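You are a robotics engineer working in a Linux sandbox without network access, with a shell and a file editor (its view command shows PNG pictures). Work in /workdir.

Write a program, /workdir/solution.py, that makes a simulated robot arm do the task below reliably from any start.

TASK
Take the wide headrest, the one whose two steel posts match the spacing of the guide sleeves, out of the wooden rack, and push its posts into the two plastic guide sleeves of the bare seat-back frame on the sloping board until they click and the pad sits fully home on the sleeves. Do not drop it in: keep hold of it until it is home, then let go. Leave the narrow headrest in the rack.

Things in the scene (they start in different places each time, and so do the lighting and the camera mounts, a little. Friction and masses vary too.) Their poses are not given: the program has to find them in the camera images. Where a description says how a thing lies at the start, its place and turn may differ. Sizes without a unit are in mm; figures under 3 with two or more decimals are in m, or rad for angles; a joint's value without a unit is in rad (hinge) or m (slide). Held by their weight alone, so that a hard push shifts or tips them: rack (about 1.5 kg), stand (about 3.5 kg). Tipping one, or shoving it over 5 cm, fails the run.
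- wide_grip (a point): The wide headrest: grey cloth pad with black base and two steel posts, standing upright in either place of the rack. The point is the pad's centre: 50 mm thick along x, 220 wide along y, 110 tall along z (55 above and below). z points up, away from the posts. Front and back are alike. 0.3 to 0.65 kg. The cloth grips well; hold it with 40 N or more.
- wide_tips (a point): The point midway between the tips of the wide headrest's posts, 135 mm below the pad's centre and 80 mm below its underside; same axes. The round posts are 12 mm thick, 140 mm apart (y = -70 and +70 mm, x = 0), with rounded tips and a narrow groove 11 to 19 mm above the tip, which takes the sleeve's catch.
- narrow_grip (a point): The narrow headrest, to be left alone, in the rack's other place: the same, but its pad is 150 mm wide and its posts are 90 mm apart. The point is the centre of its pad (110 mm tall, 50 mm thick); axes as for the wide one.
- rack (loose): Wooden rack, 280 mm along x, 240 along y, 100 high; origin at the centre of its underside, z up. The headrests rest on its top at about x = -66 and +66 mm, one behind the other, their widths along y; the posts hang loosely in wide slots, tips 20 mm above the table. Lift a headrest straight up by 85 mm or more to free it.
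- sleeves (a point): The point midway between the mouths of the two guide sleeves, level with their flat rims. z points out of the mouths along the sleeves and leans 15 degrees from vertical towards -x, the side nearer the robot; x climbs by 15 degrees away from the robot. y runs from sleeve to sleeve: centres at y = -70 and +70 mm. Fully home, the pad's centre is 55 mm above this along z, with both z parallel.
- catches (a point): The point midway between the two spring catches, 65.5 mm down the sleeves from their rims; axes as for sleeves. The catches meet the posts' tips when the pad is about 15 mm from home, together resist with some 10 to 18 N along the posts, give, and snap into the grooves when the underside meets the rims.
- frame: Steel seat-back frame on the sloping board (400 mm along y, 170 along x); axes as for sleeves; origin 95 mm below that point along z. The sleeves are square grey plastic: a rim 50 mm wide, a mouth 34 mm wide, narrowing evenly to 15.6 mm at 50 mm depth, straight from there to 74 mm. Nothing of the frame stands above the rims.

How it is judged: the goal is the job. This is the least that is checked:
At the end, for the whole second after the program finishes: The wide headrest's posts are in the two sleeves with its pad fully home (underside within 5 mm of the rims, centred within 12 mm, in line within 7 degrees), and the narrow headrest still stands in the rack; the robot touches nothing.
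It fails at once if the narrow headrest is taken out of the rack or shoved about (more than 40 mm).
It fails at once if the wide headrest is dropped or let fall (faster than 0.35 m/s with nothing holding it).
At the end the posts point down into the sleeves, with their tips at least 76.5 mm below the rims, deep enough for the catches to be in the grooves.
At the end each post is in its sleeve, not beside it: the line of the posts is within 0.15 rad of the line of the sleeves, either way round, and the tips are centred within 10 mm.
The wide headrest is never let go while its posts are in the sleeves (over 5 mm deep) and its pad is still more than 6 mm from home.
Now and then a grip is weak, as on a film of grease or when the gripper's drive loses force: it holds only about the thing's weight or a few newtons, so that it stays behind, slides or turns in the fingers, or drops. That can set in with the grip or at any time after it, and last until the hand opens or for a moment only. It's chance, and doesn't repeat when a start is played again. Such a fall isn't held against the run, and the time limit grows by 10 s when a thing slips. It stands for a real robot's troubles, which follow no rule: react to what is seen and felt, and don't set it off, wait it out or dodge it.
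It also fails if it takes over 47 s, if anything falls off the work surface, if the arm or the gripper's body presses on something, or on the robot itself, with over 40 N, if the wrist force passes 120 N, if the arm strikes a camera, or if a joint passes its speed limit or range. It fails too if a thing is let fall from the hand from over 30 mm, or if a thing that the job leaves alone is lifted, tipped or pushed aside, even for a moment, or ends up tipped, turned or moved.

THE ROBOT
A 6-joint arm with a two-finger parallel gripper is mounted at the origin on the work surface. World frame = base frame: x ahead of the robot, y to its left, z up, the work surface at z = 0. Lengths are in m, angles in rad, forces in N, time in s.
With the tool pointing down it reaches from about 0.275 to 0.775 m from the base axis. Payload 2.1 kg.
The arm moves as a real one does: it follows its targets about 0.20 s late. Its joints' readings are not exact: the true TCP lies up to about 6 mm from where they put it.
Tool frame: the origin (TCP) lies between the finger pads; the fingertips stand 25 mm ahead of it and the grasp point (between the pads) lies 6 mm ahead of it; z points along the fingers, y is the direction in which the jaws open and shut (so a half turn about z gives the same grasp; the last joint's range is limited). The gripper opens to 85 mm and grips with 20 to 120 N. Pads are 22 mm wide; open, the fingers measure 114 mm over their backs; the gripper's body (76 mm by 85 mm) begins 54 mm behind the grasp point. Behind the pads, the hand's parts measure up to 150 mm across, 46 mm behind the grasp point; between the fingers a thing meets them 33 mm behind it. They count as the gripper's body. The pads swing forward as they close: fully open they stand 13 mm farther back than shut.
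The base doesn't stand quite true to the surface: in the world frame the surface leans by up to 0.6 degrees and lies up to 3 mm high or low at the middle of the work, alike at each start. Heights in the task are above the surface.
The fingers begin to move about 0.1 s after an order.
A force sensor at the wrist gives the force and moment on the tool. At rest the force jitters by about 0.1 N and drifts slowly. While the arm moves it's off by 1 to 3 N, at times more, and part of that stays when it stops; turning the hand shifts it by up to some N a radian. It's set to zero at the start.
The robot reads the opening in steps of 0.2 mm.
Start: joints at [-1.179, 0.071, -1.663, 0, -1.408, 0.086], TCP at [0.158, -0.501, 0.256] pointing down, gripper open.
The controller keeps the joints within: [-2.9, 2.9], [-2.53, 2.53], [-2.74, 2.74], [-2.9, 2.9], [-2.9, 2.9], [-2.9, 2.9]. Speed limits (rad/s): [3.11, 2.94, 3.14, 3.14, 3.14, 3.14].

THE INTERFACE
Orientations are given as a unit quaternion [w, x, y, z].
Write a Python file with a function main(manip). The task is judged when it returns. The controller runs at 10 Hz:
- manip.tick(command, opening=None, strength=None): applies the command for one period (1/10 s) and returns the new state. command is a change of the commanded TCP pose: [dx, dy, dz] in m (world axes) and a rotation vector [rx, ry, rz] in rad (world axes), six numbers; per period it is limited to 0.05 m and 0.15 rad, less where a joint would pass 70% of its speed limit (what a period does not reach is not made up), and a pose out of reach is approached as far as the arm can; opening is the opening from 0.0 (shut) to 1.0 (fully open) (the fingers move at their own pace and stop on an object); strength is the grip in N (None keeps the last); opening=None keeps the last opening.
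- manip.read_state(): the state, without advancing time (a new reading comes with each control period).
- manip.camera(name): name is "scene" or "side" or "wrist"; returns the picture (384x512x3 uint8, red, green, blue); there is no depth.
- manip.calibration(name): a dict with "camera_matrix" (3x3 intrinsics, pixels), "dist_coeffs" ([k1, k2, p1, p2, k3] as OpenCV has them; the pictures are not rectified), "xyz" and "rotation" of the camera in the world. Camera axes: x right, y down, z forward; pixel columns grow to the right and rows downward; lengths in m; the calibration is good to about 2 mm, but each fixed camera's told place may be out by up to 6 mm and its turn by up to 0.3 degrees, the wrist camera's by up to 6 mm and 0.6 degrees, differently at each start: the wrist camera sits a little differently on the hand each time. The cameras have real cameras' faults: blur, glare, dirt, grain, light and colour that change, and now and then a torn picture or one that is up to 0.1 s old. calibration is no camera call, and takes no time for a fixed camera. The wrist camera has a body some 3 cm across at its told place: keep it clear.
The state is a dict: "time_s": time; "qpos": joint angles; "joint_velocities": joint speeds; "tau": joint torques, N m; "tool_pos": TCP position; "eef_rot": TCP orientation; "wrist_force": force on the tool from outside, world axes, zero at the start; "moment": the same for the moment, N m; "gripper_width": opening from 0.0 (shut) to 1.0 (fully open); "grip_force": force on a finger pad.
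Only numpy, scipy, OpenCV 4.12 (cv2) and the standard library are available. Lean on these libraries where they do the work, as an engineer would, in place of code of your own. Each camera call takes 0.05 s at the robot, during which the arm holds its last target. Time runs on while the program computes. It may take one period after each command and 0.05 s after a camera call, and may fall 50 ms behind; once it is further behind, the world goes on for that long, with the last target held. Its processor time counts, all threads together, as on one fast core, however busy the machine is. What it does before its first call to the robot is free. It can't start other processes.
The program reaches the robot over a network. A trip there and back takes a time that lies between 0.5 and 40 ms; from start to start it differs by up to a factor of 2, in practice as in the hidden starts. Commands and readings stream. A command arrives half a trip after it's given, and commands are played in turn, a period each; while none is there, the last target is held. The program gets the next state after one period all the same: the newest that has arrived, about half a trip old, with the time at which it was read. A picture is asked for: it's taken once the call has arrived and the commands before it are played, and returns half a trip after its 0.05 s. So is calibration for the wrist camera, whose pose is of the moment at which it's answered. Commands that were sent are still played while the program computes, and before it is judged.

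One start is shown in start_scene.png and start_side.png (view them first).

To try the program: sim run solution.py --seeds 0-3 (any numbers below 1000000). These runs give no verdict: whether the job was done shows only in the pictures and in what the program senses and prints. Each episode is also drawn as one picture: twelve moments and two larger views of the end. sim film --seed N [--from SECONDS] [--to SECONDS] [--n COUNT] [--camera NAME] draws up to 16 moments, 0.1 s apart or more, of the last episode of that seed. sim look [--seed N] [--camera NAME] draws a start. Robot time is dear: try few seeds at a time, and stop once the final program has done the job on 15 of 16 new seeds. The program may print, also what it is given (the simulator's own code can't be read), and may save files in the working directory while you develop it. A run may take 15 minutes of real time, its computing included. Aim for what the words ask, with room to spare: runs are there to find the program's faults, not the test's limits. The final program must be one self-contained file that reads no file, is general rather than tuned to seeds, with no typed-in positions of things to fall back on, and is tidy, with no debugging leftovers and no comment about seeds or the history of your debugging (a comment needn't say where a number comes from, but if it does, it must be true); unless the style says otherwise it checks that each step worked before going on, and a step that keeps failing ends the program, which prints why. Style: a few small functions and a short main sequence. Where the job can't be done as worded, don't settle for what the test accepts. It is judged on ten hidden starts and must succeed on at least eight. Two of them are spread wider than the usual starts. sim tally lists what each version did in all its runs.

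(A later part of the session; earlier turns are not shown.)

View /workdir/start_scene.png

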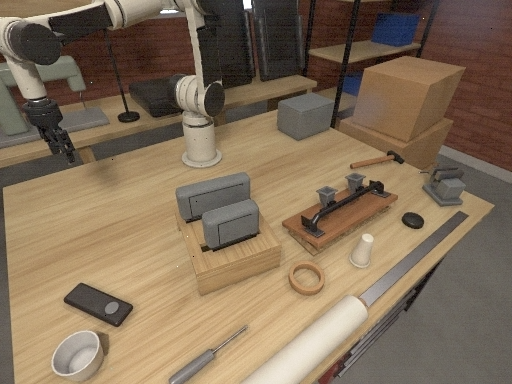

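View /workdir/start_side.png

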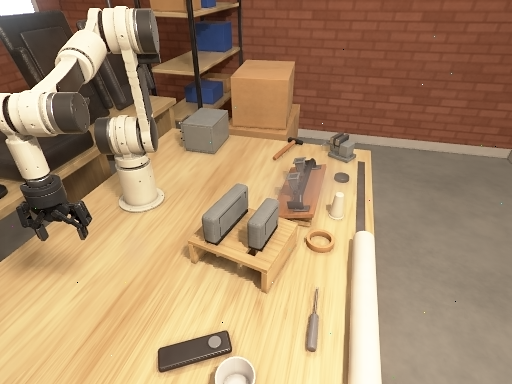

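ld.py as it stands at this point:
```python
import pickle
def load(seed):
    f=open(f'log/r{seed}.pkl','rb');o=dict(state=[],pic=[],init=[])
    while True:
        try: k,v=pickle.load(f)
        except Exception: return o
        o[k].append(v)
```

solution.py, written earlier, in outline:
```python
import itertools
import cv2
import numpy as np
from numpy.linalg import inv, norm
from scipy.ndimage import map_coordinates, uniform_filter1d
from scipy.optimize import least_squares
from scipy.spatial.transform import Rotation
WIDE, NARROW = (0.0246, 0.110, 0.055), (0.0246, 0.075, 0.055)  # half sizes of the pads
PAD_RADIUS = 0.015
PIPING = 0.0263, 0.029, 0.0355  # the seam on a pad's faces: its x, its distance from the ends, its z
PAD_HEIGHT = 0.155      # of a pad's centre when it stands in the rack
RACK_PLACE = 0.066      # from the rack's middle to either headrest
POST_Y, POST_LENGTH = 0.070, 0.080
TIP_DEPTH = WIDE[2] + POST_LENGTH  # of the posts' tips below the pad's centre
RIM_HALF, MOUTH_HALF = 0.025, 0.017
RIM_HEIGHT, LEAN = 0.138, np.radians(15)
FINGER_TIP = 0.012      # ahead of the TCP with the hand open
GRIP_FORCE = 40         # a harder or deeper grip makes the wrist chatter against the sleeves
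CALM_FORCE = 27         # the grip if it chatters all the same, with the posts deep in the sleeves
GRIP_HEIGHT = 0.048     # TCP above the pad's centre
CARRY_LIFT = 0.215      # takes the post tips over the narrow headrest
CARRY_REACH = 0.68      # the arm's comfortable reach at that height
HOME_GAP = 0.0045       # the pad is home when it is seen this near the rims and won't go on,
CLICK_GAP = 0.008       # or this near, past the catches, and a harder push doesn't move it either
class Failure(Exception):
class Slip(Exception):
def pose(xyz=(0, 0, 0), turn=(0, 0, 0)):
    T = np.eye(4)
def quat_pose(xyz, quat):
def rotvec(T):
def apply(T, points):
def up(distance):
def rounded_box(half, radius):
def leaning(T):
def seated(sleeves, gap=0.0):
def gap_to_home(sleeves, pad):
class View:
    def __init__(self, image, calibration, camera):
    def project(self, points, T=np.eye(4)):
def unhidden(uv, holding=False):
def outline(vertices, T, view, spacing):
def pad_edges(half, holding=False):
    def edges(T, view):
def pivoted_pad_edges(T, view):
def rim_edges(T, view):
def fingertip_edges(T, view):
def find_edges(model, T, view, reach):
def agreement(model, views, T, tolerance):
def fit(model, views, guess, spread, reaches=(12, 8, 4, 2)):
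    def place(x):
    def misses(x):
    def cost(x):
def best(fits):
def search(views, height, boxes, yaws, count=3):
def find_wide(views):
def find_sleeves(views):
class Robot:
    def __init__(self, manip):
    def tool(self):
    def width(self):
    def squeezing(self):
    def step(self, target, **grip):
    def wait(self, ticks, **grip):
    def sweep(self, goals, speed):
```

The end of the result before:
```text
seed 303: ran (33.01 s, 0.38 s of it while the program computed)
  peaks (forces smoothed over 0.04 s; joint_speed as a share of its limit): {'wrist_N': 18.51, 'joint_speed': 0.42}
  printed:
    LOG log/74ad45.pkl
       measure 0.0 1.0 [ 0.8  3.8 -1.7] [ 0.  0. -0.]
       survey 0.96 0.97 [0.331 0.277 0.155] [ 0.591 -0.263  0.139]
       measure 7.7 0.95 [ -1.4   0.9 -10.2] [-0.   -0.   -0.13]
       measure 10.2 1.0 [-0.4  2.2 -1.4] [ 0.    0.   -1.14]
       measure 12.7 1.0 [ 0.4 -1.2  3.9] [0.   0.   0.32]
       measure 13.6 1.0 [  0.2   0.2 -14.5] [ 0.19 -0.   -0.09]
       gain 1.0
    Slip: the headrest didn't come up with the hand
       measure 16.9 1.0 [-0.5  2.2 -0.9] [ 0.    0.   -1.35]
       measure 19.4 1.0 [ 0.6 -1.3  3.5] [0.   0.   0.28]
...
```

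```bash
cd /workdir; tail -42 out.txt; cat > t15.py <<'E'
from solution import *
from ld import load
tool=lambda s:quat_pose(s['tool_pos'],s['eef_rot'])
L=load(303);p=L['pic'][-1];cv2.imwrite('m.png',cv2.resize(p['img'][50:330,130:400,::-1],None,fx=3,fy=3,interpolation=cv2.INTER_CUBIC))
E
python3 t15.py
```

View /workdir/m.png

```text
          26.0 27.2 [ 0.1 -0.1 33.9] [-0.4 -0.8  1.3] 42 48.7
          26.1 24.8 [ 0.2 -0.1 30.8] [-0.7  0.1  0.3] 42 48.7
          26.2 22.6 [ 0.2 -0.1 28. ] [ 0.1 -0.2  0.5] 42 48.7
          26.3 20.6 [ 0.2 -0.1 25.5] [-0.6 -0.3  0.1] 42 48.7
          26.4 18.9 [ 0.2 -0.1 23.3] [-0.4 -0.1  1.1] 42 48.7
       measure 26.4 0.86 [ 0.   0.4 -0.3] [-0.    0.    0.32]
       gain -0.01
          26.4 18.9 [ 0.2 -0.1 23.3] [-0.4 -0.1  1.1] 42 48.7
          26.6 17.5 [ 0.1 -0.1 20.4] [-0.8 -0.5 -0.2] 42 48.7
          26.7 16.1 [ 0.2 -0.1 19.2] [-0.3 -0.2  0.4] 42 48.7
          26.8 14.8 [ 0.2 -0.2 18. ] [-0.5 -0.7  0.3] 42 48.7
          26.9 13.6 [ 0.3 -0.3 16.7] [ 0.2 -1.1  0.9] 42 48.7
          27.0 12.4 [ 0.6 -0.3 15.8] [-0.5 -0.1  7.9] 43 48.7
          27.1 11.7 [ 1.  -0.4 15.1] [0.6 0.  9. ] 43 48.7
          27.2 11.0 [ 1.  -0.3 13.9] [ 1.  -0.4  8.6] 43 48.7
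          27.3 10.3 [ 0.8 -0.2 12.6] [2.  0.4 6.7] 43 48.7
          27.4 9.6 [ 0.6 -0.1 11.4] [2.8 0.  4.6] 43 48.7
          27.5 8.8 [ 0.4 -0.  10.5] [ 3.2 -0.1  3. ] 42 48.7
          27.6 8.0 [ 0.1 -0.   9.6] [ 2.2 -0.7  2.1] 42 48.7
          27.7 7.2 [-0.2 -0.   8.8] [ 1.5 -0.6  1.3] 42 48.7
          27.8 6.4 [-0.3 -0.   8. ] [ 0.7 -0.8  1.9] 42 48.7
          27.9 5.6 [-0.3 -0.   7.3] [-0.2 -0.4  1.4] 42 48.7
          28.0 4.9 [-0.2 -0.   6.6] [ 0.2 -0.8  1.6] 42 48.7
          28.1 4.2 [-0.1 -0.   5.8] [-0.3 -0.9  1.5] 42 48.7
          28.2 3.5 [-0.  -0.   5.1] [-0.2  0.   0.7] 42 48.7
          28.3 2.9 [0.  0.  4.2] [ 0.4  0.  -1.8] 42 48.7
          28.4 2.2 [-0.   0.1  3.4] [ 0.2 -0.  -3.7] 43 48.7
          28.5 1.6 [-0.   0.   2.8] [ 0.  -2.5 -1.6] 43 48.7
          28.6 1.0 [ 0.1 -0.   2.6] [-0.8 -3.   1.9] 43 48.7
          28.7 0.4 [ 0.3 -0.2  2.4] [-1.8 -3.   6. ] 44 48.7
          28.8 -0.0 [ 0.4 -0.4  2.2] [-2.2 -3.9 10.8] 44 48.7
          28.9 -0.3 [ 0.5 -0.6  2. ] [-3.  -4.  15.4] 45 48.7
          29.0 -0.5 [ 0.6 -0.6  2. ] [-3.6 -2.5 19.4] 45 48.7
          29.1 -0.7 [ 0.6 -0.7  2. ] [-4.3 -1.7 22.1] 45 48.7
          29.2 -0.7 [ 0.7 -0.7  1.9] [-4.  -0.9 23. ] 45 48.7
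       measure 29.2 0.96 [-0.1  0.2  0.4] [-0.    0.    0.31]
       gain -0.0
       gap 1.9 True False
       measure 31.6 0.9 [ 0.  -0.8  4.3] [-0.    0.27 -0.14]
    The wide headrest is home: its pad is seen 4.3 mm from the rims.
seed 303 drawn, picture: /workdir/pics/film_61_303.png
1 run
```

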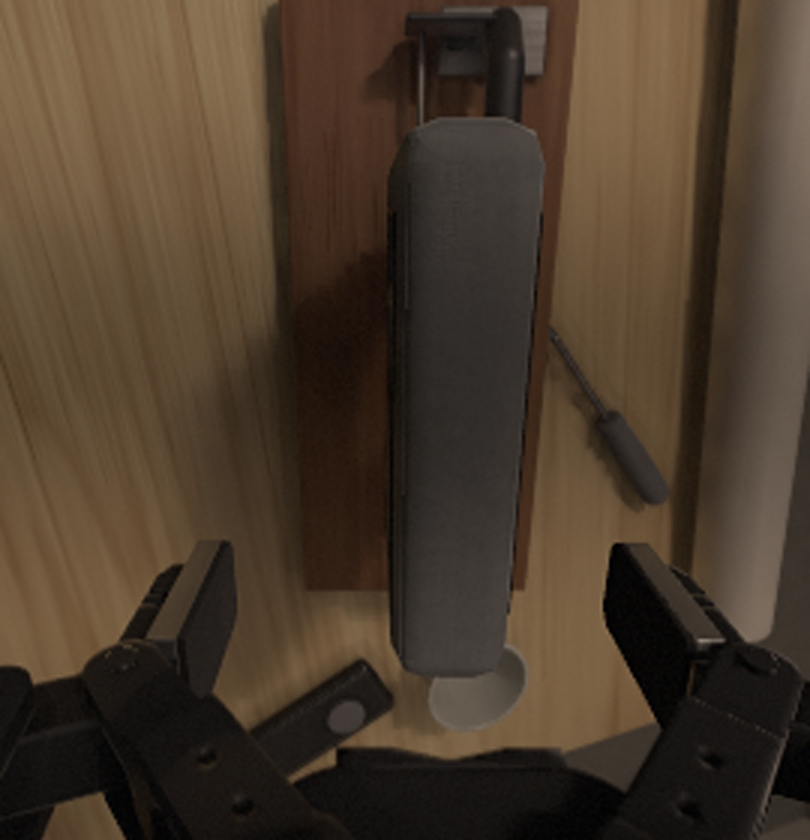

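```bash
cd /workdir && cmp solution.py cand.py; sim run solution.py --seeds 306-310 2>&1 | tail -40
```

```bash
cd /workdir && cat solution.py
```

```text
seed 306: ran (28.01 s, 0.4 s of it while the program computed)
  peaks (forces smoothed over 0.04 s; joint_speed as a share of its limit): {'wrist_N': 20.86, 'joint_speed': 0.33}
  printed:
    The wide headrest is home: its pad is seen 0.3 mm from the rims.
seed 307: ran (26.24 s, 0.42 s of it while the program computed)
  peaks (forces smoothed over 0.04 s; joint_speed as a share of its limit): {'wrist_N': 25.9, 'joint_speed': 0.37}
  printed:
    The wide headrest is home: its pad is seen 0.6 mm from the rims.
seed 308: ran (25.39 s, 0.42 s of it while the program computed)
  peaks (forces smoothed over 0.04 s; joint_speed as a share of its limit): {'wrist_N': 23.94, 'joint_speed': 0.44}
  printed:
    The wide headrest is home: its pad is seen 0.2 mm from the rims.
seed 309: ran (33.46 s, 0.44 s of it while the program computed)
  peaks (forces smoothed over 0.04 s; joint_speed as a share of its limit): {'wrist_N': 20.79, 'joint_speed': 0.37}
  printed:
    Slip: the headrest didn't come up with the hand
    The wide headrest is home: its pad is seen 2.8 mm from the rims.
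seed 310: ran (26.01 s, 0.37 s of it while the program computed)
  peaks (forces smoothed over 0.04 s; joint_speed as a share of its limit): {'wrist_N': 21.76, 'joint_speed': 0.33}
  printed:
    The wide headrest is home: its pad is seen 1.4 mm from the rims.
seed 306 drawn, picture: /workdir/pics/film_66_306.png
seed 307 drawn, picture: /workdir/pics/film_66_307.png
seed 308 drawn, picture: /workdir/pics/film_66_308.png
seed 309 drawn, picture: /workdir/pics/film_66_309.png
seed 310 drawn, picture: /workdir/pics/film_66_310.png
5 run
```

```text
"""Take the wide headrest from the rack and click it into the sleeves of the seat-back frame.

Things are located by fitting their edges in the wrist camera's pictures. Poses are 4x4
matrices; lengths are in m, angles in rad, forces in N.
"""
import itertools

import cv2
import numpy as np
from numpy.linalg import inv, norm
from scipy.ndimage import map_coordinates, uniform_filter1d
from scipy.optimize import least_squares
from scipy.spatial.transform import Rotation

WIDE, NARROW = (0.0246, 0.110, 0.055), (0.0246, 0.075, 0.055)  # half sizes of the pads
PAD_RADIUS = 0.015
PIPING = 0.0263, 0.029, 0.0355  # the seam on a pad's faces: its x, its distance from the ends, its z
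PAD_HEIGHT = 0.155      # of a pad's centre when it stands in the rack
RACK_PLACE = 0.066      # from the rack's middle to either headrest
POST_Y, POST_LENGTH = 0.070, 0.080
TIP_DEPTH = WIDE[2] + POST_LENGTH  # of the posts' tips below the pad's centre
RIM_HALF, MOUTH_HALF = 0.025, 0.017
RIM_HEIGHT, LEAN = 0.138, np.radians(15)
FINGER_TIP = 0.012      # ahead of the TCP with the hand open

GRIP_FORCE = 40         # a harder or deeper grip makes the wrist chatter against the sleeves
CALM_FORCE = 27         # the grip if it chatters all the same, with the posts deep in the sleeves
GRIP_HEIGHT = 0.048     # TCP above the pad's centre
CARRY_LIFT = 0.215      # takes the post tips over the narrow headrest
CARRY_REACH = 0.68      # the arm's comfortable reach at that height
HOME_GAP = 0.0045       # the pad is home when it is seen this near the rims and won't go on,
CLICK_GAP = 0.008       # or this near, past the catches, and a harder push doesn't move it either


class Failure(Exception):
    """A step that can't be made to work."""


class Slip(Exception):
    """The headrest is not, or no longer, properly in the hand."""


# ---------------------------------------------------------------- geometry

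def pose(xyz=(0, 0, 0), turn=(0, 0, 0)):
    T = np.eye(4)
    T[:3, :3], T[:3, 3] = Rotation.from_rotvec(turn).as_matrix(), xyz
    return T


def quat_pose(xyz, quat):
    return pose(xyz, Rotation.from_quat(quat, scalar_first=True).as_rotvec())


def rotvec(T):
    return Rotation.from_matrix(T[:3, :3]).as_rotvec()


def apply(T, points):
    return points @ T[:3, :3].T + T[:3, 3]


def up(distance):
    return pose((0, 0, distance))


def rounded_box(half, radius):
    corner = np.vstack([np.eye(3), (1 - np.eye(3)) * 0.5 ** 0.5, np.full(3, 0.6)])
    return np.vstack([(np.array(half) - radius + radius * corner) * signs
                      for signs in itertools.product((-1, 1), repeat=3)])


def leaning(T):
    """The sleeves' pose at T's place and heading: y level, z leaning towards the robot."""
    return pose(T[:3, 3], (0, 0, np.arctan2(-T[0, 1], T[1, 1]))) @ pose(turn=(0, -LEAN, 0))


def seated(sleeves, gap=0.0):
    """The pad's pose in line with the sleeves, its underside gap above the rims."""
    return sleeves @ up(WIDE[2] + gap)


def gap_to_home(sleeves, pad):
    return (inv(seated(sleeves)) @ pad)[2, 3]


# ---------------------------------------------------------------- vision

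class View:
    """A wrist picture and its camera's pose.

    light is log brightness. grey and tint both tell how much greyer than wood a pixel is:
    grey ignores shade, while tint is linear in the pixels and so places edges more truly.
    They compare blue with red, or with green if the picture's red is overexposed.
    """

    def __init__(self, image, calibration, camera):
        self.K, self.camera = calibration["camera_matrix"], camera
        if np.any(calibration["dist_coeffs"]):
            image = cv2.undistort(image, self.K, calibration["dist_coeffs"])
        smooth = cv2.GaussianBlur(image.astype(np.float32), (0, 0), 0.8)
        log = np.log(smooth + 0.1 * float(np.median(smooth[::4, ::4])) + 2)
        light = log.sum(axis=2) / 3
        self.light = light - np.median(light[:230:4, ::4])
        red_clipped = np.mean(image[:230:4, ::4, 0] > 248) > 0.04
        warm, gain = (log[..., 1], 1.6) if red_clipped else (log[..., 0], 1.0)
        grey = log[..., 2] - warm
        wood = np.percentile(grey[:230:4, ::4], 35)
        self.grey = gain * (grey - wood)
        warm, blue = np.exp(warm), np.exp(log[..., 2])
        self.tint = gain * (blue * np.exp(-wood - 0.38 / gain) - warm) / cv2.blur(warm, (31, 31))

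    def project(self, points, T=np.eye(4)):
        p = apply(inv(self.camera) @ T, points) @ self.K.T
        return p[..., :2] / np.maximum(p[..., 2:], 1e-3)


def unhidden(uv, holding=False):
    """Which pixels are in the picture and not behind the hand."""
    u, v = uv[..., 0], uv[..., 1]
    free = v < 205 if holding else (v < 225) | ((abs(u - 264) < 45) & (v < 290))
    return free & (u > 3) & (u < 508) & (v > 3)


def outline(vertices, T, view, spacing):
    """Points spacing pixels apart on a convex body's outline, and the outline's directions."""
    uv = view.project(vertices, T)
    hull = cv2.convexHull(uv.astype(np.float32), returnPoints=False).ravel()
    after = np.roll(hull, -1)
    length = np.minimum(norm(uv[after] - uv[hull], axis=1), 1000)
    run = np.r_[0, np.cumsum(length)]
    at = np.arange(spacing / 2, run[-1], spacing)
    side = np.searchsorted(run, at) - 1
    along = (vertices[after] - vertices[hull])[side]
    return vertices[hull][side] + ((at - run[side]) / length[side])[:, None] * along, along


# An edge model gives points, their edges' directions, the map that rises on crossing
# those edges inwards, and which of the points can be used.

def pad_edges(half, holding=False):
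    vertices = rounded_box(half, PAD_RADIUS)

    def edges(T, view):
        points, along = outline(vertices, T, view, 3)
        if abs((inv(T) @ view.camera)[0, 3]) < half[0]:  # from straight above, the piping shows
            x, y, z = PIPING
            sides = abs(points[:, 1]) < half[1] - y
            points[sides, 0], points[sides, 2] = np.copysign(x, points[sides, 0]), z
        return points, along, view.tint, unhidden(view.project(points, T), holding)
    return edges


def pivoted_pad_edges(T, view):
    """The wide pad's edges, with T the pose of the point between its posts' tips."""
    points, *rest = pad_edges(WIDE)(T @ up(TIP_DEPTH), view)
    return points + (0, 0, TIP_DEPTH), *rest


def rim_edges(T, view):
    points, along = [], []
    for y, (half, way), (a, b), t in itertools.product(
            (-POST_Y, POST_Y), ((RIM_HALF, 1), (MOUTH_HALF, -1)),
            ((1, 0), (0, 1), (-1, 0), (0, -1)), np.linspace(-0.8, 0.8, 9)):
        points.append([half * (a - b * t), y + half * (b + a * t), 0])
        along.append([way * b, -way * a, 0])
    points = np.array(points)
    return points, np.array(along), view.light + 1.5 * view.grey, unhidden(view.project(points, T))


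def fingertip_edges(T, view):
    finger = rounded_box((0.011, 0.004, 0.019), 0.001)
    parts = [outline(finger + (0, y, FINGER_TIP - 0.019), T, view, 1.5) for y in (-0.0465, 0.0465)]
    points, along = map(np.vstack, zip(*parts))
    return points, along, -np.exp(view.light), points[:, 2] > FINGER_TIP - 0.012


def find_edges(model, T, view, reach):
    """For each model point, the strongest edge within reach pixels across its own."""
    points, along, feature, usable = model(T, view)
    points, along = points[usable], along[usable]
    uv = view.project(points, T)
    tangent = view.project(points + 1e-4 * along / norm(along, axis=1, keepdims=True), T) - uv
    inward = tangent[:, ::-1] * (-1, 1) / norm(tangent, axis=1, keepdims=True)
    offsets = np.arange(-reach - 1, reach + 1.01, 0.25)
    at = uv[:, None] + offsets[:, None] * inward[:, None]
    profile = map_coordinates(feature, [at[..., 1], at[..., 0]], order=1, mode="nearest")
    rise, offsets = profile[:, 8:] - profile[:, :-8], offsets[4:-4]
    peak = np.argmax(rise * (1 - 0.4 * (offsets / reach) ** 2), axis=1)
    weight = np.clip(rise[np.arange(len(peak)), peak] / 0.12, 0, 1)
    return points, uv + offsets[peak, None] * inward, inward, weight


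def agreement(model, views, T, tolerance):
    """The share of the model's edges that the pictures show within tolerance pixels."""
    hits = []
    for view in views:
        points, uv, _, weight = find_edges(model, T, view, tolerance + 1)
        hits.extend(weight * (norm(view.project(points, T) - uv, axis=1) < tolerance))
    return float(np.mean(hits)) if hits else 0.0


def fit(model, views, guess, spread, reaches=(12, 8, 4, 2)):
    """Refine a pose; returns (share of the edges that match, pose).

    spread says how far it may be off in its own axes: x, y, z and the turns about them.
    """
    free = np.flatnonzero(spread)

    def place(x):
        change = np.zeros(6)
        change[free] = x * np.array(spread)[free]
        return guess @ pose(change[:3], change[3:])

    def misses(x):
        T = place(x)
        return np.concatenate([np.sum((view.project(points, T) - uv) * inward, axis=1)
                               for view, (points, uv, inward, _) in zip(views, found)])

    def cost(x):
        miss, scale = misses(x), max(0.7, reach / 4)
        return np.r_[weight * np.sign(miss) * scale * np.log1p((miss / scale) ** 2) ** 0.5, 2 * x]

    x = np.zeros(len(free))
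    for reach in reaches:
        found = [find_edges(model, place(x), view, reach) for view in views]
        weight = np.concatenate([f[3] for f in found])
        if len(weight) < 30:
            return 0.0, guess
        x = least_squares(cost, x, method="lm", max_nfev=30).x
    return agreement(model, views, place(x), 1.5), place(x)


def best(fits):
    return max(fits, key=lambda scored: scored[0])


def search(views, height, boxes, yaws, count=3):
    """Upright poses at which grey boxes (x, y, half x, half y) best stand out from wood."""
    cell = 0.005
    x, y = np.mgrid[0.15:0.90:cell, -0.65:0.65:cell]
    grid = np.dstack([x, y, np.full_like(x, height)])
    pixels = [view.project(grid).astype(np.float32) for view in views]
    plan = np.min([np.where(unhidden(uv), cv2.remap(view.grey, uv, None, cv2.INTER_LINEAR), np.inf)
                   for view, uv in zip(views, pixels)], axis=0)
    plan = np.clip(np.nan_to_num(plan, posinf=0), 0, 0.3).astype(np.float32)
    x, y = np.mgrid[-32:33, -32:33] * cell
    scores = []
    for yaw in yaws:
        u, v = x * np.cos(yaw) + y * np.sin(yaw), y * np.cos(yaw) - x * np.sin(yaw)
        away = np.min([np.maximum(abs(u - a) - c, abs(v - b) - d) for a, b, c, d in boxes], axis=0)
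        inner, ring = away < 0, (away > 0.003) & (away < 0.025)
        scores.append(cv2.filter2D(plan, -1, inner / inner.sum() - ring / ring.sum()))
    score, turn = np.max(scores, axis=0), np.argmax(scores, axis=0)
    for _ in range(count):
        i, j = np.unravel_index(score.argmax(), score.shape)
        yield pose(grid[i, j], (0, 0, yaws[turn[i, j]]))
        score[max(i - 6, 0):i + 7, max(j - 6, 0):j + 7] = -1


def find_wide(views):
    """The wide pad, told from the narrow one by fitting both; its x points away from the robot."""
    fits, spread = [], (0.02, 0.02, 0.001, 0, 0, 0.15)
    boxes = [(-RACK_PLACE, 0, *WIDE[:2]), (RACK_PLACE, 0, *NARROW[:2])]
    for rack in search(views, PAD_HEIGHT + 0.04, boxes, np.radians(np.arange(-180, 180, 7.5))):
        (match, wide), (other, _) = (
            fit(pad_edges(half), views, rack @ pose((x, 0, -0.04)), spread)
            for half, x in ((WIDE, -RACK_PLACE), (NARROW, RACK_PLACE)))
        fits.append(((match + other) / 2, wide @ pose(turn=(0, 0, np.pi * (wide[0, 0] < 0)))))
    return best(fits)


def find_sleeves(views):
    boxes = [(0, y, RIM_HALF, RIM_HALF) for y in (-POST_Y, POST_Y)]
    boxes.append((0.045, 0, 0.008, 0.14))  # the frame's tube
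    return best(fit(rim_edges, views, leaning(spot), (0.02, 0.02, 0.005, 0, 0, 0.15), (6, 4, 3, 2))
                for spot in search(views, RIM_HEIGHT, boxes, np.radians(np.arange(-75, 76, 5)), 4))


# ---------------------------------------------------------------- the robot

class Robot:
    def __init__(self, manip):
        self.manip, self.state = manip, manip.read_state()
        self.target = self.tool
        self.calibration = manip.calibration("wrist")
        self.mount = inv(self.tool) @ quat_pose(self.calibration["xyz"], self.calibration["rotation"])
        self.held = None  # the pad's pose in the tool frame while it is in the hand
        self.seen = None  # the same, as last fitted from close by; only its changes are used
        self.view = None  # the last picture

    @property
    def tool(self):
        return quat_pose(self.state["tool_pos"], self.state["eef_rot"])

    @property
    def width(self):
        return 0.085 * self.state["gripper_width"]

    @property
    def squeezing(self):
        return self.state["grip_force"] > 0.7 * GRIP_FORCE

    def step(self, target, **grip):
        command = np.r_[target[:3, 3] - self.target[:3, 3], rotvec(target @ inv(self.target))]
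        self.state, self.target = self.manip.tick(command, **grip), target
        if self.held is not None and self.width < 0.040:
            raise Slip("the headrest slid out of the fingers")

    def wait(self, ticks, **grip):
        for _ in range(ticks):
            self.step(self.target, **grip)

    def sweep(self, goals, speed):
        """Go through the goals in straight lines, easing the start, the corners and the stop."""
        start, path = self.target, [np.r_[self.target[:3, 3], 0, 0, 0]]
        for goal in goals:
            end = np.r_[goal[:3, 3], rotvec(goal @ inv(start))]
            way = end - path[-1]
            ticks = int(10 * max(norm(way[:3]) / speed, norm(way[3:]) / 0.8)) + 1
            path += list(np.linspace(path[-1], end, ticks + 1)[1:])
        path = np.pad(path, ((1, 2), (0, 0)), mode="edge")
        for point in uniform_filter1d(path, 5, axis=0, mode="nearest"):
            self.step(pose(point[:3], point[3:]) @ pose(turn=rotvec(start)))
            if norm(self.state["wrist_force"]) > 40:
                raise Failure("the hand ran into something")

    def move(self, *goals, speed, settle=4):
        """Sweep and come to rest at the last goal, making up what the controller cut short."""
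        for _ in range(2):
            self.sweep(goals, speed)
            self.wait(settle)
            error = inv(self.target) @ self.tool
            if norm(error[:3, 3]) < 0.005 and norm(rotvec(error)) < 0.02:
                return
            self.target, goals = self.tool, goals[-1:]
        raise Failure(f"the arm can't reach {goals[0][:3, 3].round(3)}")

    def look(self):
        self.view = View(self.manip.camera("wrist"), self.calibration, self.tool @ self.mount)
        return self.view

    def measure(self, model, guesses, spread, enough, reaches=(12, 8, 4, 2)):
        """A pose fitted to a fresh picture, or None if three pictures give no good match."""
        for _ in range(3):
            view, fits = self.look(), []
            for guess in guesses:
                fits.append(fit(model, [view], guess, spread, reaches))
                if fits[-1][0] > 0.85:
                    break
            match, found = best(fits)
            if match > enough:
                return found
            self.wait(1)
        return None

    def open_hand(self):
        self.held = None
        for _ in range(20):
            self.wait(1, opening=1.0)
            if self.width > 0.082:
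                return
        raise Failure("the hand doesn't open")


# ---------------------------------------------------------------- the steps

def calibrate_camera(robot):
    """Correct the wrist camera's told place by where it sees the fingertips."""
    tips = robot.measure(fingertip_edges, [robot.tool], (0.005, 0.005, 0.005, 0, 0, 0), 0.6)
    if tips is None:
        raise Failure("the wrist camera doesn't show the fingertips")
    robot.mount = inv(tips) @ robot.tool @ robot.mount


def survey(robot):
    """Rough poses of the wide pad and the sleeves, from views high over the work."""
    views, pads, rims = [], [], []
    for y, enough in ((-0.2, None), (0.2, 0.78), (0.38, 0.75), (0.0, 0.7), (-0.38, 0.55)):
        robot.move(pose((0.42, y, 0.49), (0, -0.25, 0)) @ pose(turn=(np.pi, 0, 0)), speed=0.4)
        views.append(robot.look())
        if enough:
            pads.append(find_wide(views))
            rims.append(find_sleeves(views))
            (pad_match, pad), (rim_match, sleeves) = best(pads), best(rims)
            if min(pad_match, rim_match) > enough:
                return pad, leaning(sleeves)
    raise Failure("can't find the " + ("headrests" if pad_match < rim_match else "sleeves"))


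def choose_grip(*places):
    """The tool's pose on the pad, the way round that keeps the last joint farthest from its stops."""
    twist = [np.arctan2(T[1, 0], T[0, 0]) - np.arctan2(T[1, 3], T[0, 3]) for T in places]
    yaw = -np.copysign(np.pi / 2, max(twist) + min(twist))
    return pose((0, 0, GRIP_HEIGHT), (0, 0, yaw)) @ pose(turn=(np.pi, 0, 0))


def measure_sleeves(robot, sleeves, grip):
    """Look from near where the hand will later hold the pad, so that the arm's errors cancel."""
    robot.move(seated(sleeves, 0.06) @ grip, speed=0.4, settle=5)
    sleeves = robot.measure(rim_edges, [sleeves], (0.02, 0.02, 0.02, 0, 0, 0.1), 0.7, (10, 6, 3, 2))
    if sleeves is None:
        raise Failure("the sleeves aren't where they were first seen")
    return leaning(sleeves)


def pad_in_rack(robot, pad, grip):
    robot.move(pad @ up(0.11) @ grip, speed=0.4, settle=5)
    pad = robot.measure(pad_edges(WIDE), [pad], (0.02, 0.02, 0.01, 0, 0, 0.1), 0.8)
    if pad is None:
        raise Failure("the wide headrest isn't standing in the rack")
    return pad


def pad_in_sleeves(robot, pad, grip):
    """Look at the pad standing free in the sleeves; short of home, it leans about its tips."""
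    viewpoint = pad @ pose((-0.02, 0, 0.11))  # from here the pad hides the frame's tube
    robot.move(viewpoint @ grip, speed=0.25, settle=5)
    guesses = [pad @ up(-TIP_DEPTH) @ pose((0, 0, rise), (0, -lean, 0))
               for rise, lean in ((0, 0), (0.012, 0.1), (0.012, 0.2))]
    tips = robot.measure(pivoted_pad_edges, guesses, (0, 0.003, 0.02, 0, 0.2, 0.03), 0.55)
    if tips is None:
        raise Failure("the wide headrest isn't standing in the sleeves")
    return tips @ up(TIP_DEPTH)


def see_in_hand(robot, guide=None):
    """The pad's pose in the tool frame, seen from close by; guide is a pose it is parallel to."""
    before = robot.tool @ robot.seen
    if guide is None:
        turns, may_turn = (0, 0.2, -0.2), 0.1
    else:
        turns, may_turn, before[:3, :3] = (0,), 0, guide[:3, :3]
    guesses = [before @ pose((0, 0, z), (turn, 0, 0)) for turn in turns for z in (0, -0.015, 0.012)]
    spread = (0.002, 0.02, 0.02, may_turn, 0, 0.01)
    pad = robot.measure(pad_edges(WIDE, holding=True), guesses, spread, 0.6)
    if pad is None:
        print("The pad in the hand can't be made out; going by the grip and the wrist's force.")
        return robot.seen
    return inv(robot.tool) @ pad


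def moved_in_hand(robot, guide=None):
    """Look whether the pad has slid or turned between the jaws, and if so note how it now lies."""
    seen = see_in_hand(robot, guide)
    new, old = (agreement(pad_edges(WIDE, holding=True), [robot.view], robot.tool @ T, 2)
                for T in (seen, robot.seen))
    if new - old < 0.12:
        return False
    robot.held, robot.seen = seen @ inv(robot.seen) @ robot.held, seen
    return True


def grasp(robot, pad, grip):
    robot.sweep([pad @ up(0.04) @ grip], speed=0.2)
    robot.move(pad @ grip, speed=0.1, settle=3)
    robot.wait(6, opening=0.0, strength=GRIP_FORCE)
    if not 0.044 < robot.width < 0.054 or not robot.squeezing:
        raise Slip("the fingers have no firm hold on the pad")
    robot.held = robot.seen = inv(robot.tool) @ pad
    robot.seen = see_in_hand(robot, pad)


def lift(robot, pad):
    """Raise the headrest a little and see that it comes along; if not, set it down again."""
    robot.move(up(0.015) @ robot.target, speed=0.1, settle=2)
    if moved_in_hand(robot) or not robot.squeezing:
        risen = (robot.tool @ robot.held)[2, 3] - pad[2, 3]
        robot.move(up(-np.clip(risen, 0, 0.015)) @ robot.target, speed=0.05)
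        raise Slip("the headrest didn't come up with the hand")


def carry(robot, pad, sleeves):
    """Straight out of the rack, over the narrow headrest, and to just above the sleeves."""
    hand = inv(robot.held)
    hover = seated(sleeves, POST_LENGTH + 0.02)
    high = [up(CARRY_LIFT) @ pad @ hand, hover @ hand]
    for T in high:
        T[:2, 3] *= min(1, CARRY_REACH / norm(T[:2, 3]))
        T[2, 3] = high[0][2, 3]
    robot.move(up(0.12) @ pad @ hand, *high, hover @ hand, speed=0.3)


def feed(robot, sleeves, unloaded, stop_gap, push):
    """Advance along the sleeves, giving way sideways; True if it stalled against a force of push."""
    axes, stalled = sleeves[:3, :3], 0
    for _ in range(70):
        force = axes.T @ (robot.state["wrist_force"] - unloaded)
        gap = gap_to_home(sleeves, robot.target @ robot.held)
        stalled = stalled + 1 if force[2] > 0.85 * push else 0
        if stalled == 2 or gap < stop_gap:
            break
        pace = np.interp(gap, (0.002, 0.018, 0.045), (0.0006, 0.0014, 0.005))
        ahead = np.clip(pace * (1 - force[2] / push), -0.001, pace)
        aside = np.clip(5e-5 * (force[:2] - np.clip(force[:2], -2, 2)), -0.001, 0.001)
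        chatter = gap < 0.025 and abs(robot.state["joint_velocities"][5]) > 0.05
        robot.step(pose(axes @ (*aside, -ahead)) @ robot.target,
                   strength=CALM_FORCE if chatter else None)
    return stalled == 2


def enter(robot, sleeves):
    """Guide the posts down to just short of the catches; returns the wrist's force in free air."""
    for attempt in range(3):
        if moved_in_hand(robot) or attempt:
            robot.move(seated(sleeves, POST_LENGTH + 0.02) @ inv(robot.held), speed=0.1)
        unloaded = robot.state["wrist_force"]
        feed(robot, sleeves, unloaded, 0.02, 12)
        if gap_to_home(sleeves, robot.tool @ robot.held) < 0.06:
            return unloaded
        robot.move(pose(0.02 * sleeves[:3, 2]) @ robot.target, speed=0.1)
    raise Failure("the posts don't go into the sleeves")


def push_home(robot, sleeves, unloaded):
    """Push through the catches until the pad stops on the rims.

    If the grip is weak, the hand slides on down the pad until its links do the pushing.
    """
    moved_in_hand(robot, sleeves)
    for push, near in [(24, HOME_GAP)] * 5 + [(32, CLICK_GAP)] * 2:
        stalled = feed(robot, sleeves, unloaded, -0.008, push)
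        slid = moved_in_hand(robot, sleeves)
        gap = gap_to_home(sleeves, robot.tool @ robot.held)
        if (stalled or slid) and gap < near:
            return
    raise Failure(f"the pad won't seat ({1000 * gap:.0f} mm from home), so the hand keeps hold")


def take_and_fit(robot, pad, sleeves, grip):
    pad = pad_in_rack(robot, pad, grip)
    grasp(robot, pad, grip)
    lift(robot, pad)
    carry(robot, pad, sleeves)
    push_home(robot, sleeves, enter(robot, sleeves))


def retake_and_fit(robot, sleeves, grip):
    """Finish the job on a headrest that has slid from the hand into the sleeves."""
    pad, unloaded = pad_in_sleeves(robot, seated(sleeves), grip), robot.state["wrist_force"]
    if norm(rotvec(inv(sleeves) @ pad)) < 0.06:
        grasp(robot, pad, grip)
    else:
        grasp(robot, pad_in_sleeves(robot, pad, grip), grip)
        robot.move(seated(sleeves, 0.035) @ inv(robot.held), speed=0.04)
        unloaded = robot.state["wrist_force"]
    push_home(robot, sleeves, unloaded)


def let_go(robot):
    robot.open_hand()
    robot.sweep([robot.target @ up(-0.05)], speed=0.15)


def fit_headrest(robot, pad, sleeves, grip):
    """Do the job; after a slip, start again from wherever the headrest was left."""
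    over_sleeves = False
    for _ in range(4):
        try:
            if over_sleeves:
                return retake_and_fit(robot, sleeves, grip)
            return take_and_fit(robot, pad, sleeves, grip)
        except Slip as slip:
            print(f"Slip: {slip}")
            over_sleeves = norm((robot.tool - sleeves)[:2, 3]) < norm((robot.tool - pad)[:2, 3])
            let_go(robot)
    raise Failure("the headrest keeps slipping")


def check_home(robot, sleeves, grip):
    gap = gap_to_home(sleeves, pad_in_sleeves(robot, seated(sleeves), grip))
    if gap > 0.005:
        raise Failure(f"after letting go, the pad is seen {1000 * gap:.0f} mm from home")
    print(f"The wide headrest is home: its pad is seen {1000 * gap:.1f} mm from the rims.")


def main(manip):
    robot = Robot(manip)
    try:
        calibrate_camera(robot)
        pad, sleeves = survey(robot)
        grip = choose_grip(pad, sleeves)
        sleeves = measure_sleeves(robot, sleeves, grip)
        fit_headrest(robot, pad, sleeves, grip)
        let_go(robot)
        check_home(robot, sleeves, grip)
    except Failure as failure:
        print(f"Stopped: {failure}")
```

```bash
cd /workdir && sim run solution.py --seeds 311-315 2>&1 | tail -40
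```

View /workdir/pics/film_66_309.png

```text
seed 311: ran (39.51 s, 0.42 s of it while the program computed)
  peaks (forces smoothed over 0.04 s; joint_speed as a share of its limit): {'wrist_N': 27.0, 'joint_speed': 0.33}
  printed:
    Slip: the headrest didn't come up with the hand
    Slip: the headrest didn't come up with the hand
    The wide headrest is home: its pad is seen 2.1 mm from the rims.
seed 312: ran (26.06 s, 0.4 s of it while the program computed)
  peaks (forces smoothed over 0.04 s; joint_speed as a share of its limit): {'wrist_N': 27.18, 'joint_speed': 0.37}
  printed:
    The wide headrest is home: its pad is seen 2.7 mm from the rims.
seed 313: ran (25.89 s, 0.4 s of it while the program computed)
  peaks (forces smoothed over 0.04 s; joint_speed as a share of its limit): {'wrist_N': 22.96, 'joint_speed': 0.33}
  printed:
    The wide headrest is home: its pad is seen 2.9 mm from the rims.
seed 314: ran (27.55 s, 0.42 s of it while the program computed)
  peaks (forces smoothed over 0.04 s; joint_speed as a share of its limit): {'wrist_N': 21.93, 'joint_speed': 0.34}
  printed:
    The wide headrest is home: its pad is seen 1.6 mm from the rims.
seed 315: ran (25.54 s, 0.34 s of it while the program computed)
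  peaks (forces smoothed over 0.04 s; joint_speed as a share of its limit): {'wrist_N': 25.56, 'joint_speed': 0.36}
  printed:
    The wide headrest is home: its pad is seen 0.5 mm from the rims.
seed 311 drawn, picture: /workdir/pics/film_71_311.png
seed 312 drawn, picture: /workdir/pics/film_71_312.png
seed 313 drawn, picture: /workdir/pics/film_71_313.png
seed 314 drawn, picture: /workdir/pics/film_71_314.png
seed 315 drawn, picture: /workdir/pics/film_71_315.png
5 run
```

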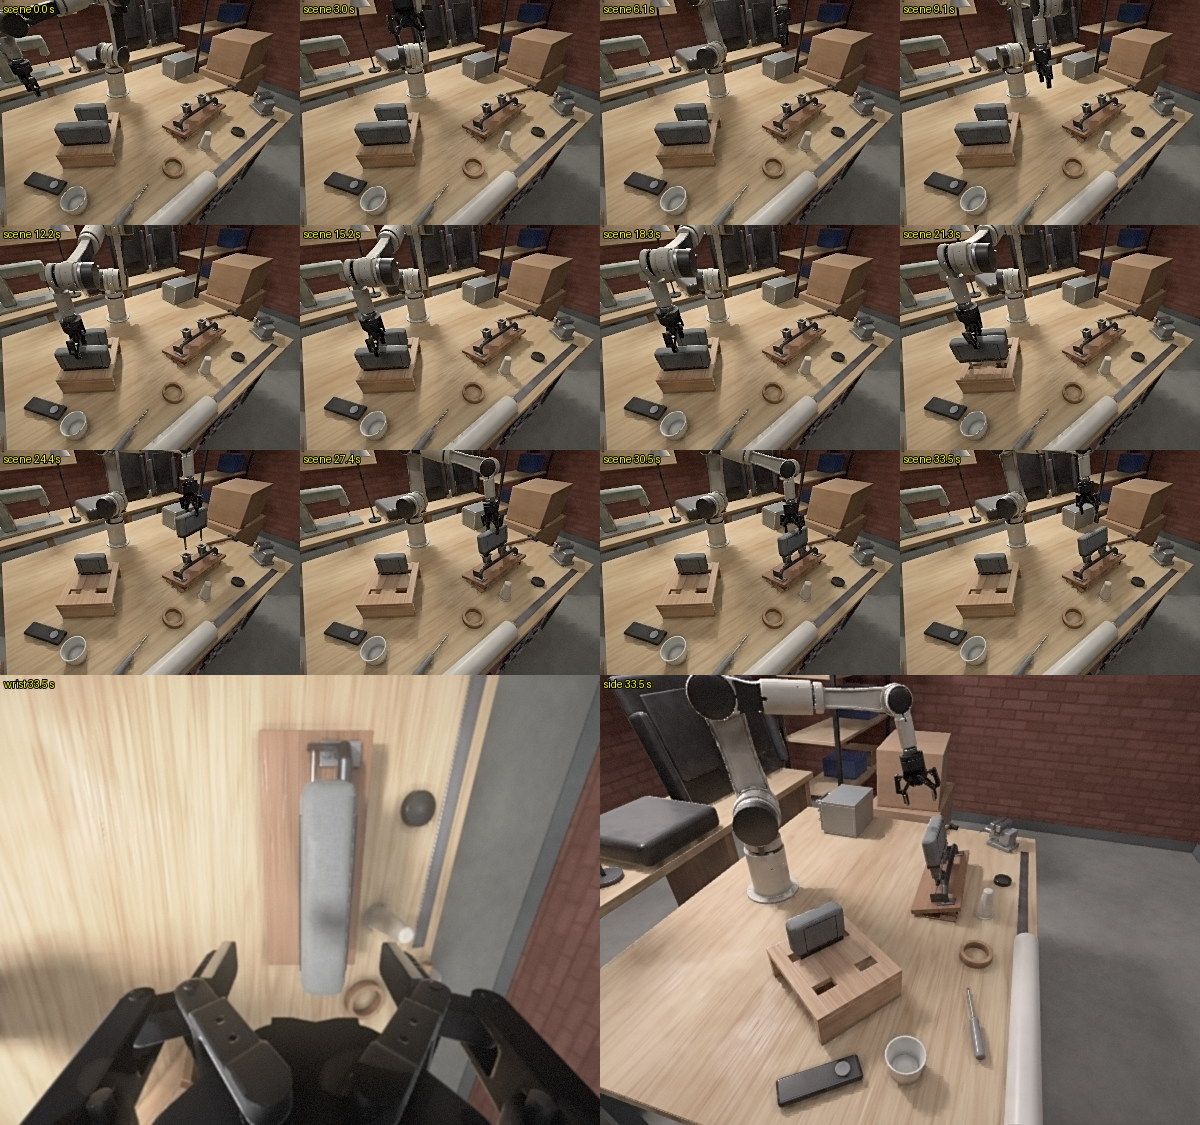

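View /workdir/pics/film_71_311.png

```bash
cd /workdir && sim film --seed 311 --from 12 --to 28 --n 16 --camera wrist; sim tally | tail -30
```

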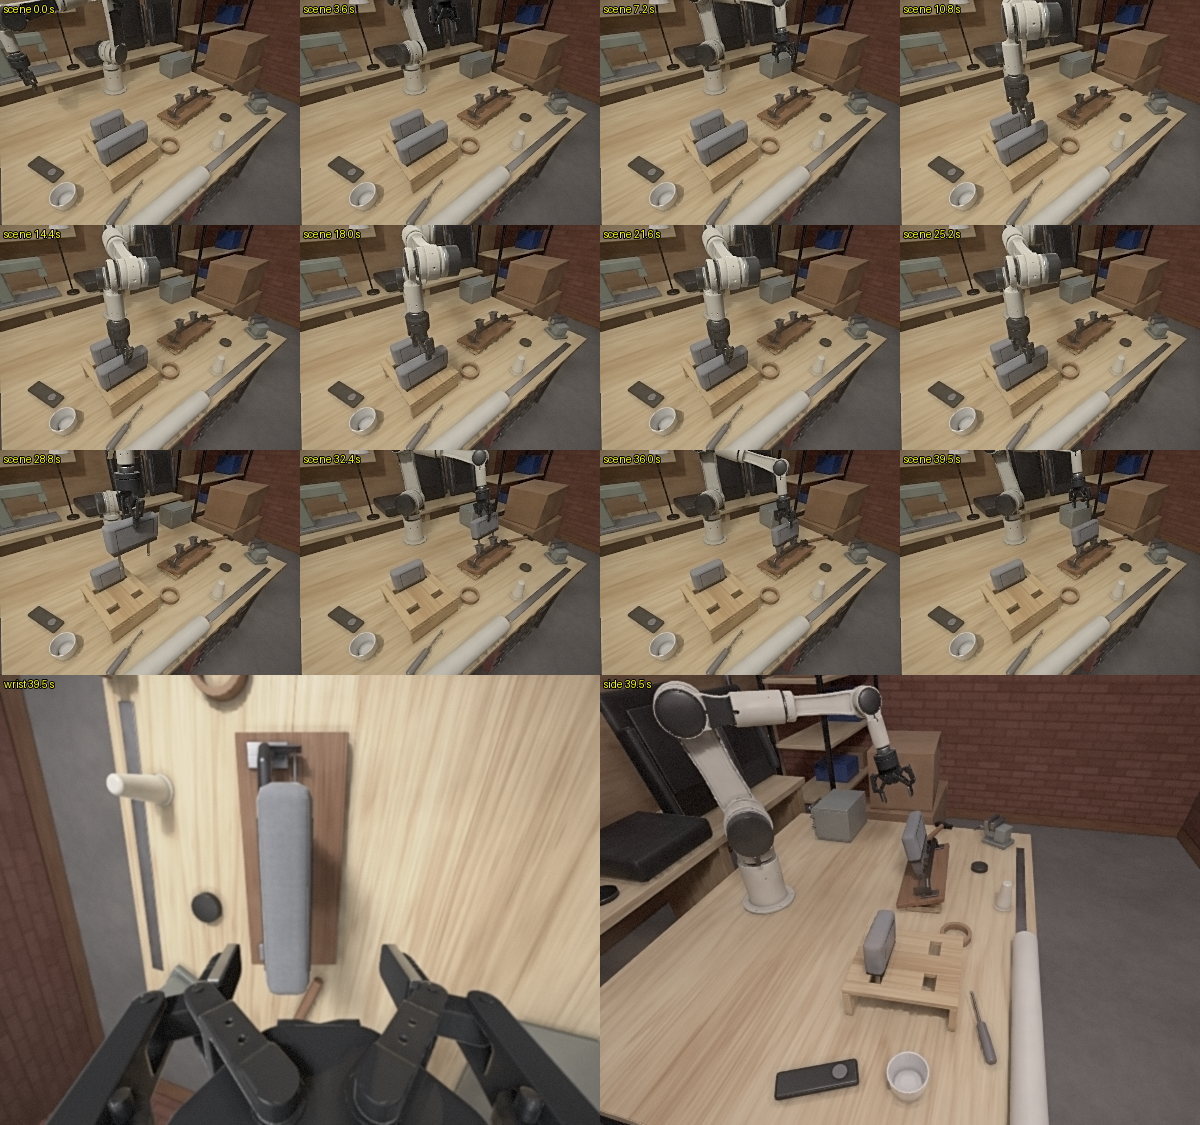

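```text
picture: /workdir/pics/part_15_311.png
versions 1-10: 20 runs
version 11, dev.py: 1 runs, on seeds 103; peak wrist force 28 N, highest fall 0 mm, largest shift of a thing to be left alone 0 mm
version 12, dev.py: 1 runs, on seeds 101; peak wrist force 30 N, highest fall 0 mm, largest shift of a thing to be left alone 0 mm
version 13, dev.py: 4 runs, on seeds 100-103; peak wrist force 31 N, highest fall 0 mm, largest shift of a thing to be left alone 0 mm
version 14, dev.py: 6 runs, on seeds 104-109; peak wrist force 28 N, highest fall 0 mm, largest shift of a thing to be left alone 0 mm
version 15, dev.py: 1 runs, on seeds 103; peak wrist force 20 N, highest fall 0 mm, largest shift of a thing to be left alone 0 mm
version 16, dev.py: 1 runs, on seeds 100; peak wrist force 21 N, highest fall 0 mm, largest shift of a thing to be left alone 0 mm
version 17, dev.py: 1 runs, on seeds 100; peak wrist force 24 N, highest fall 0 mm, largest shift of a thing to be left alone 0 mm
version 18, solution.py: 16 runs, on seeds 200-215; peak wrist force 31 N, highest fall 0 mm, largest shift of a thing to be left alone 0 mm
version 19, dev.py: 1 runs, on seeds 201; peak wrist force 29 N, highest fall 0 mm, largest shift of a thing to be left alone 0 mm
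version 20, dev.py: 1 runs, on seeds 214; peak wrist force 1 N, highest fall 0 mm, largest shift of a thing to be left alone 0 mm
version 21, solution.py as it stands: 17 runs, on seeds 214,300-315; peak wrist force 30 N, highest fall 0 mm, largest shift of a thing to be left alone 0 mm
version 22, dev.py: 1 runs, on seeds 303; peak wrist force 18 N, highest fall 0 mm, largest shift of a thing to be left alone 0 mm
```

View /workdir/pics/part_15_311.png

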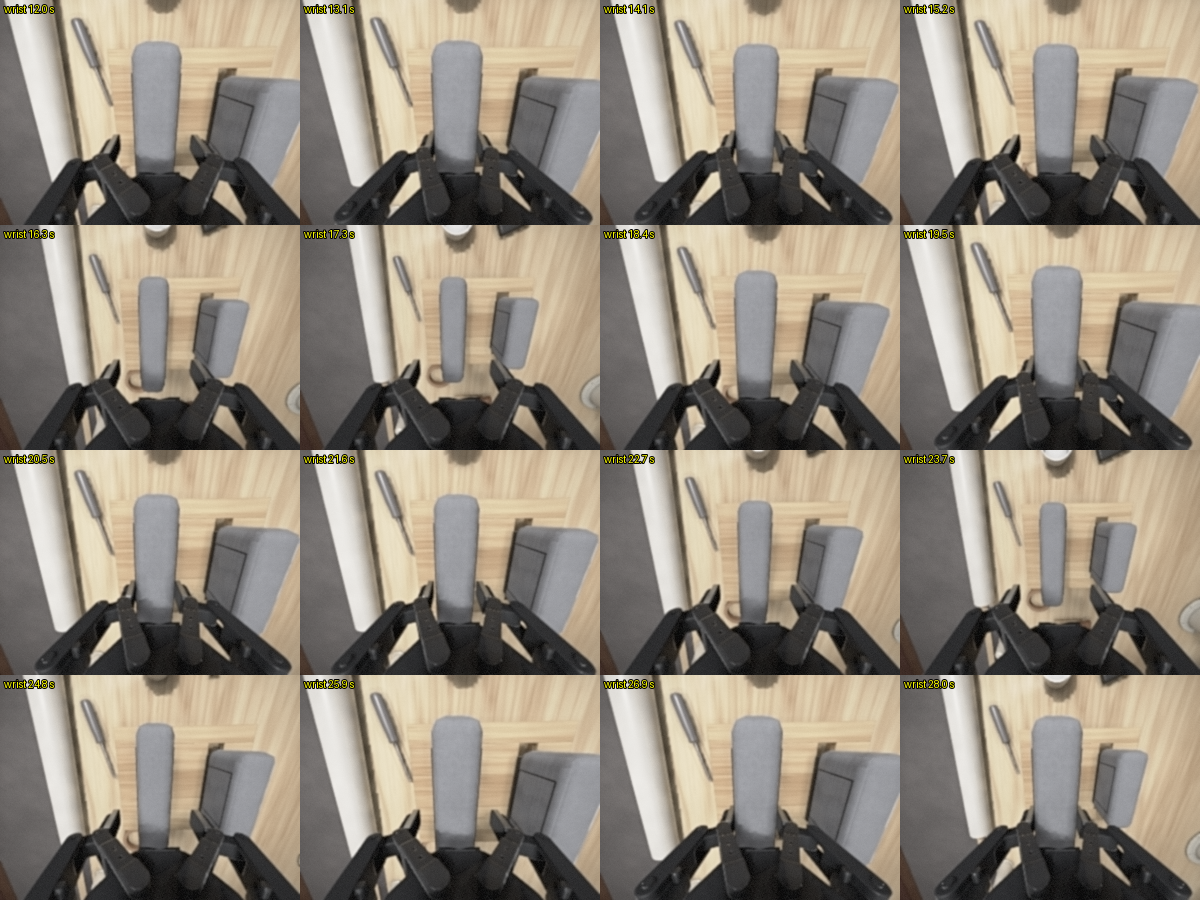

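```bash
cd /workdir && python3 - <<'E'
import cv2,glob,os,numpy as np
t=[]
for s in range(300,316):
    fs=sorted(glob.glob(f'pics/film_*_{s}.png'),key=os.path.getmtime)
    im=cv2.imread(fs[0]); c=im[675+60:675+400,600+120:600+500].copy()
    cv2.putText(c,str(s),(5,25),0,0.9,(0,255,255),2); t.append(c)
cv2.imwrite('ends.png',np.vstack([np.hstack(t[i:i+4]) for i in range(0,16,4)]))
E
grep -n -i -E "debug|seed|open\(" solution.py; wc -l solution.py
```

View /workdir/ends.png

```text
588 solution.py
```

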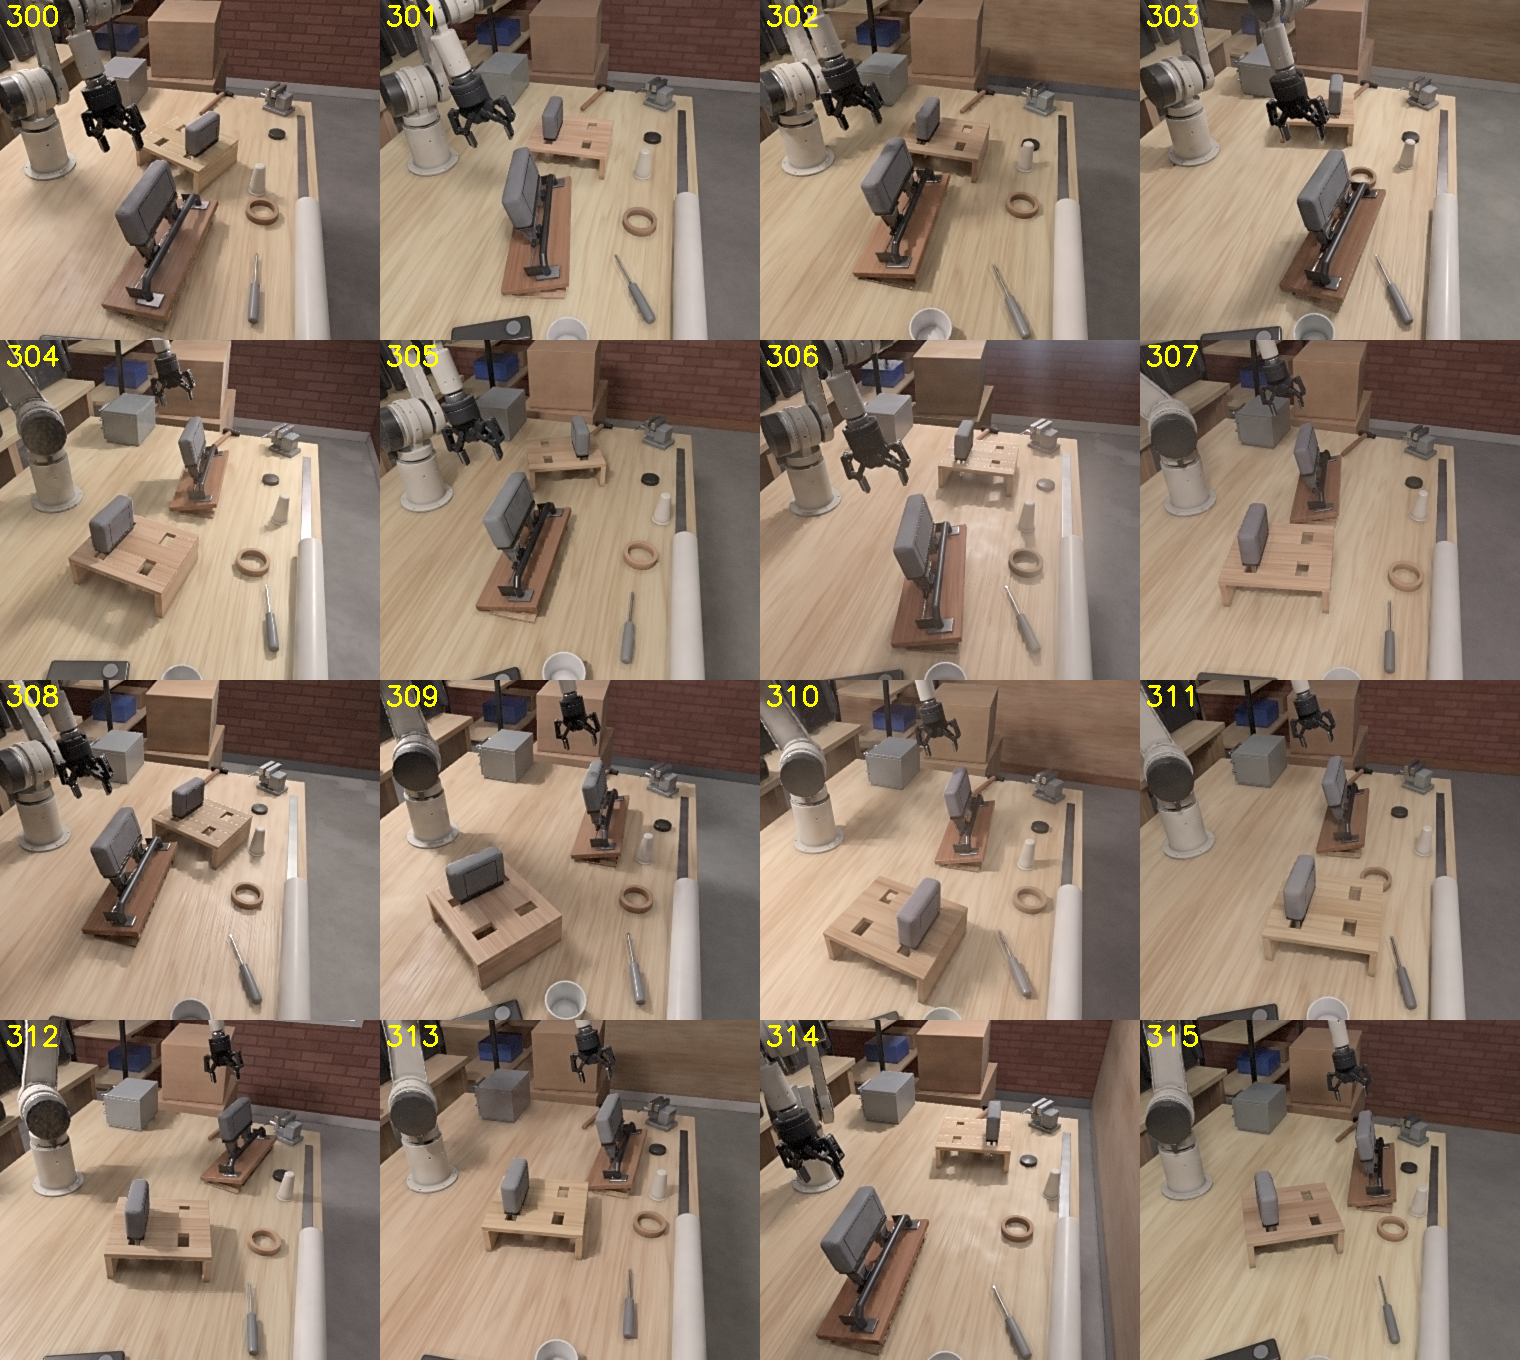

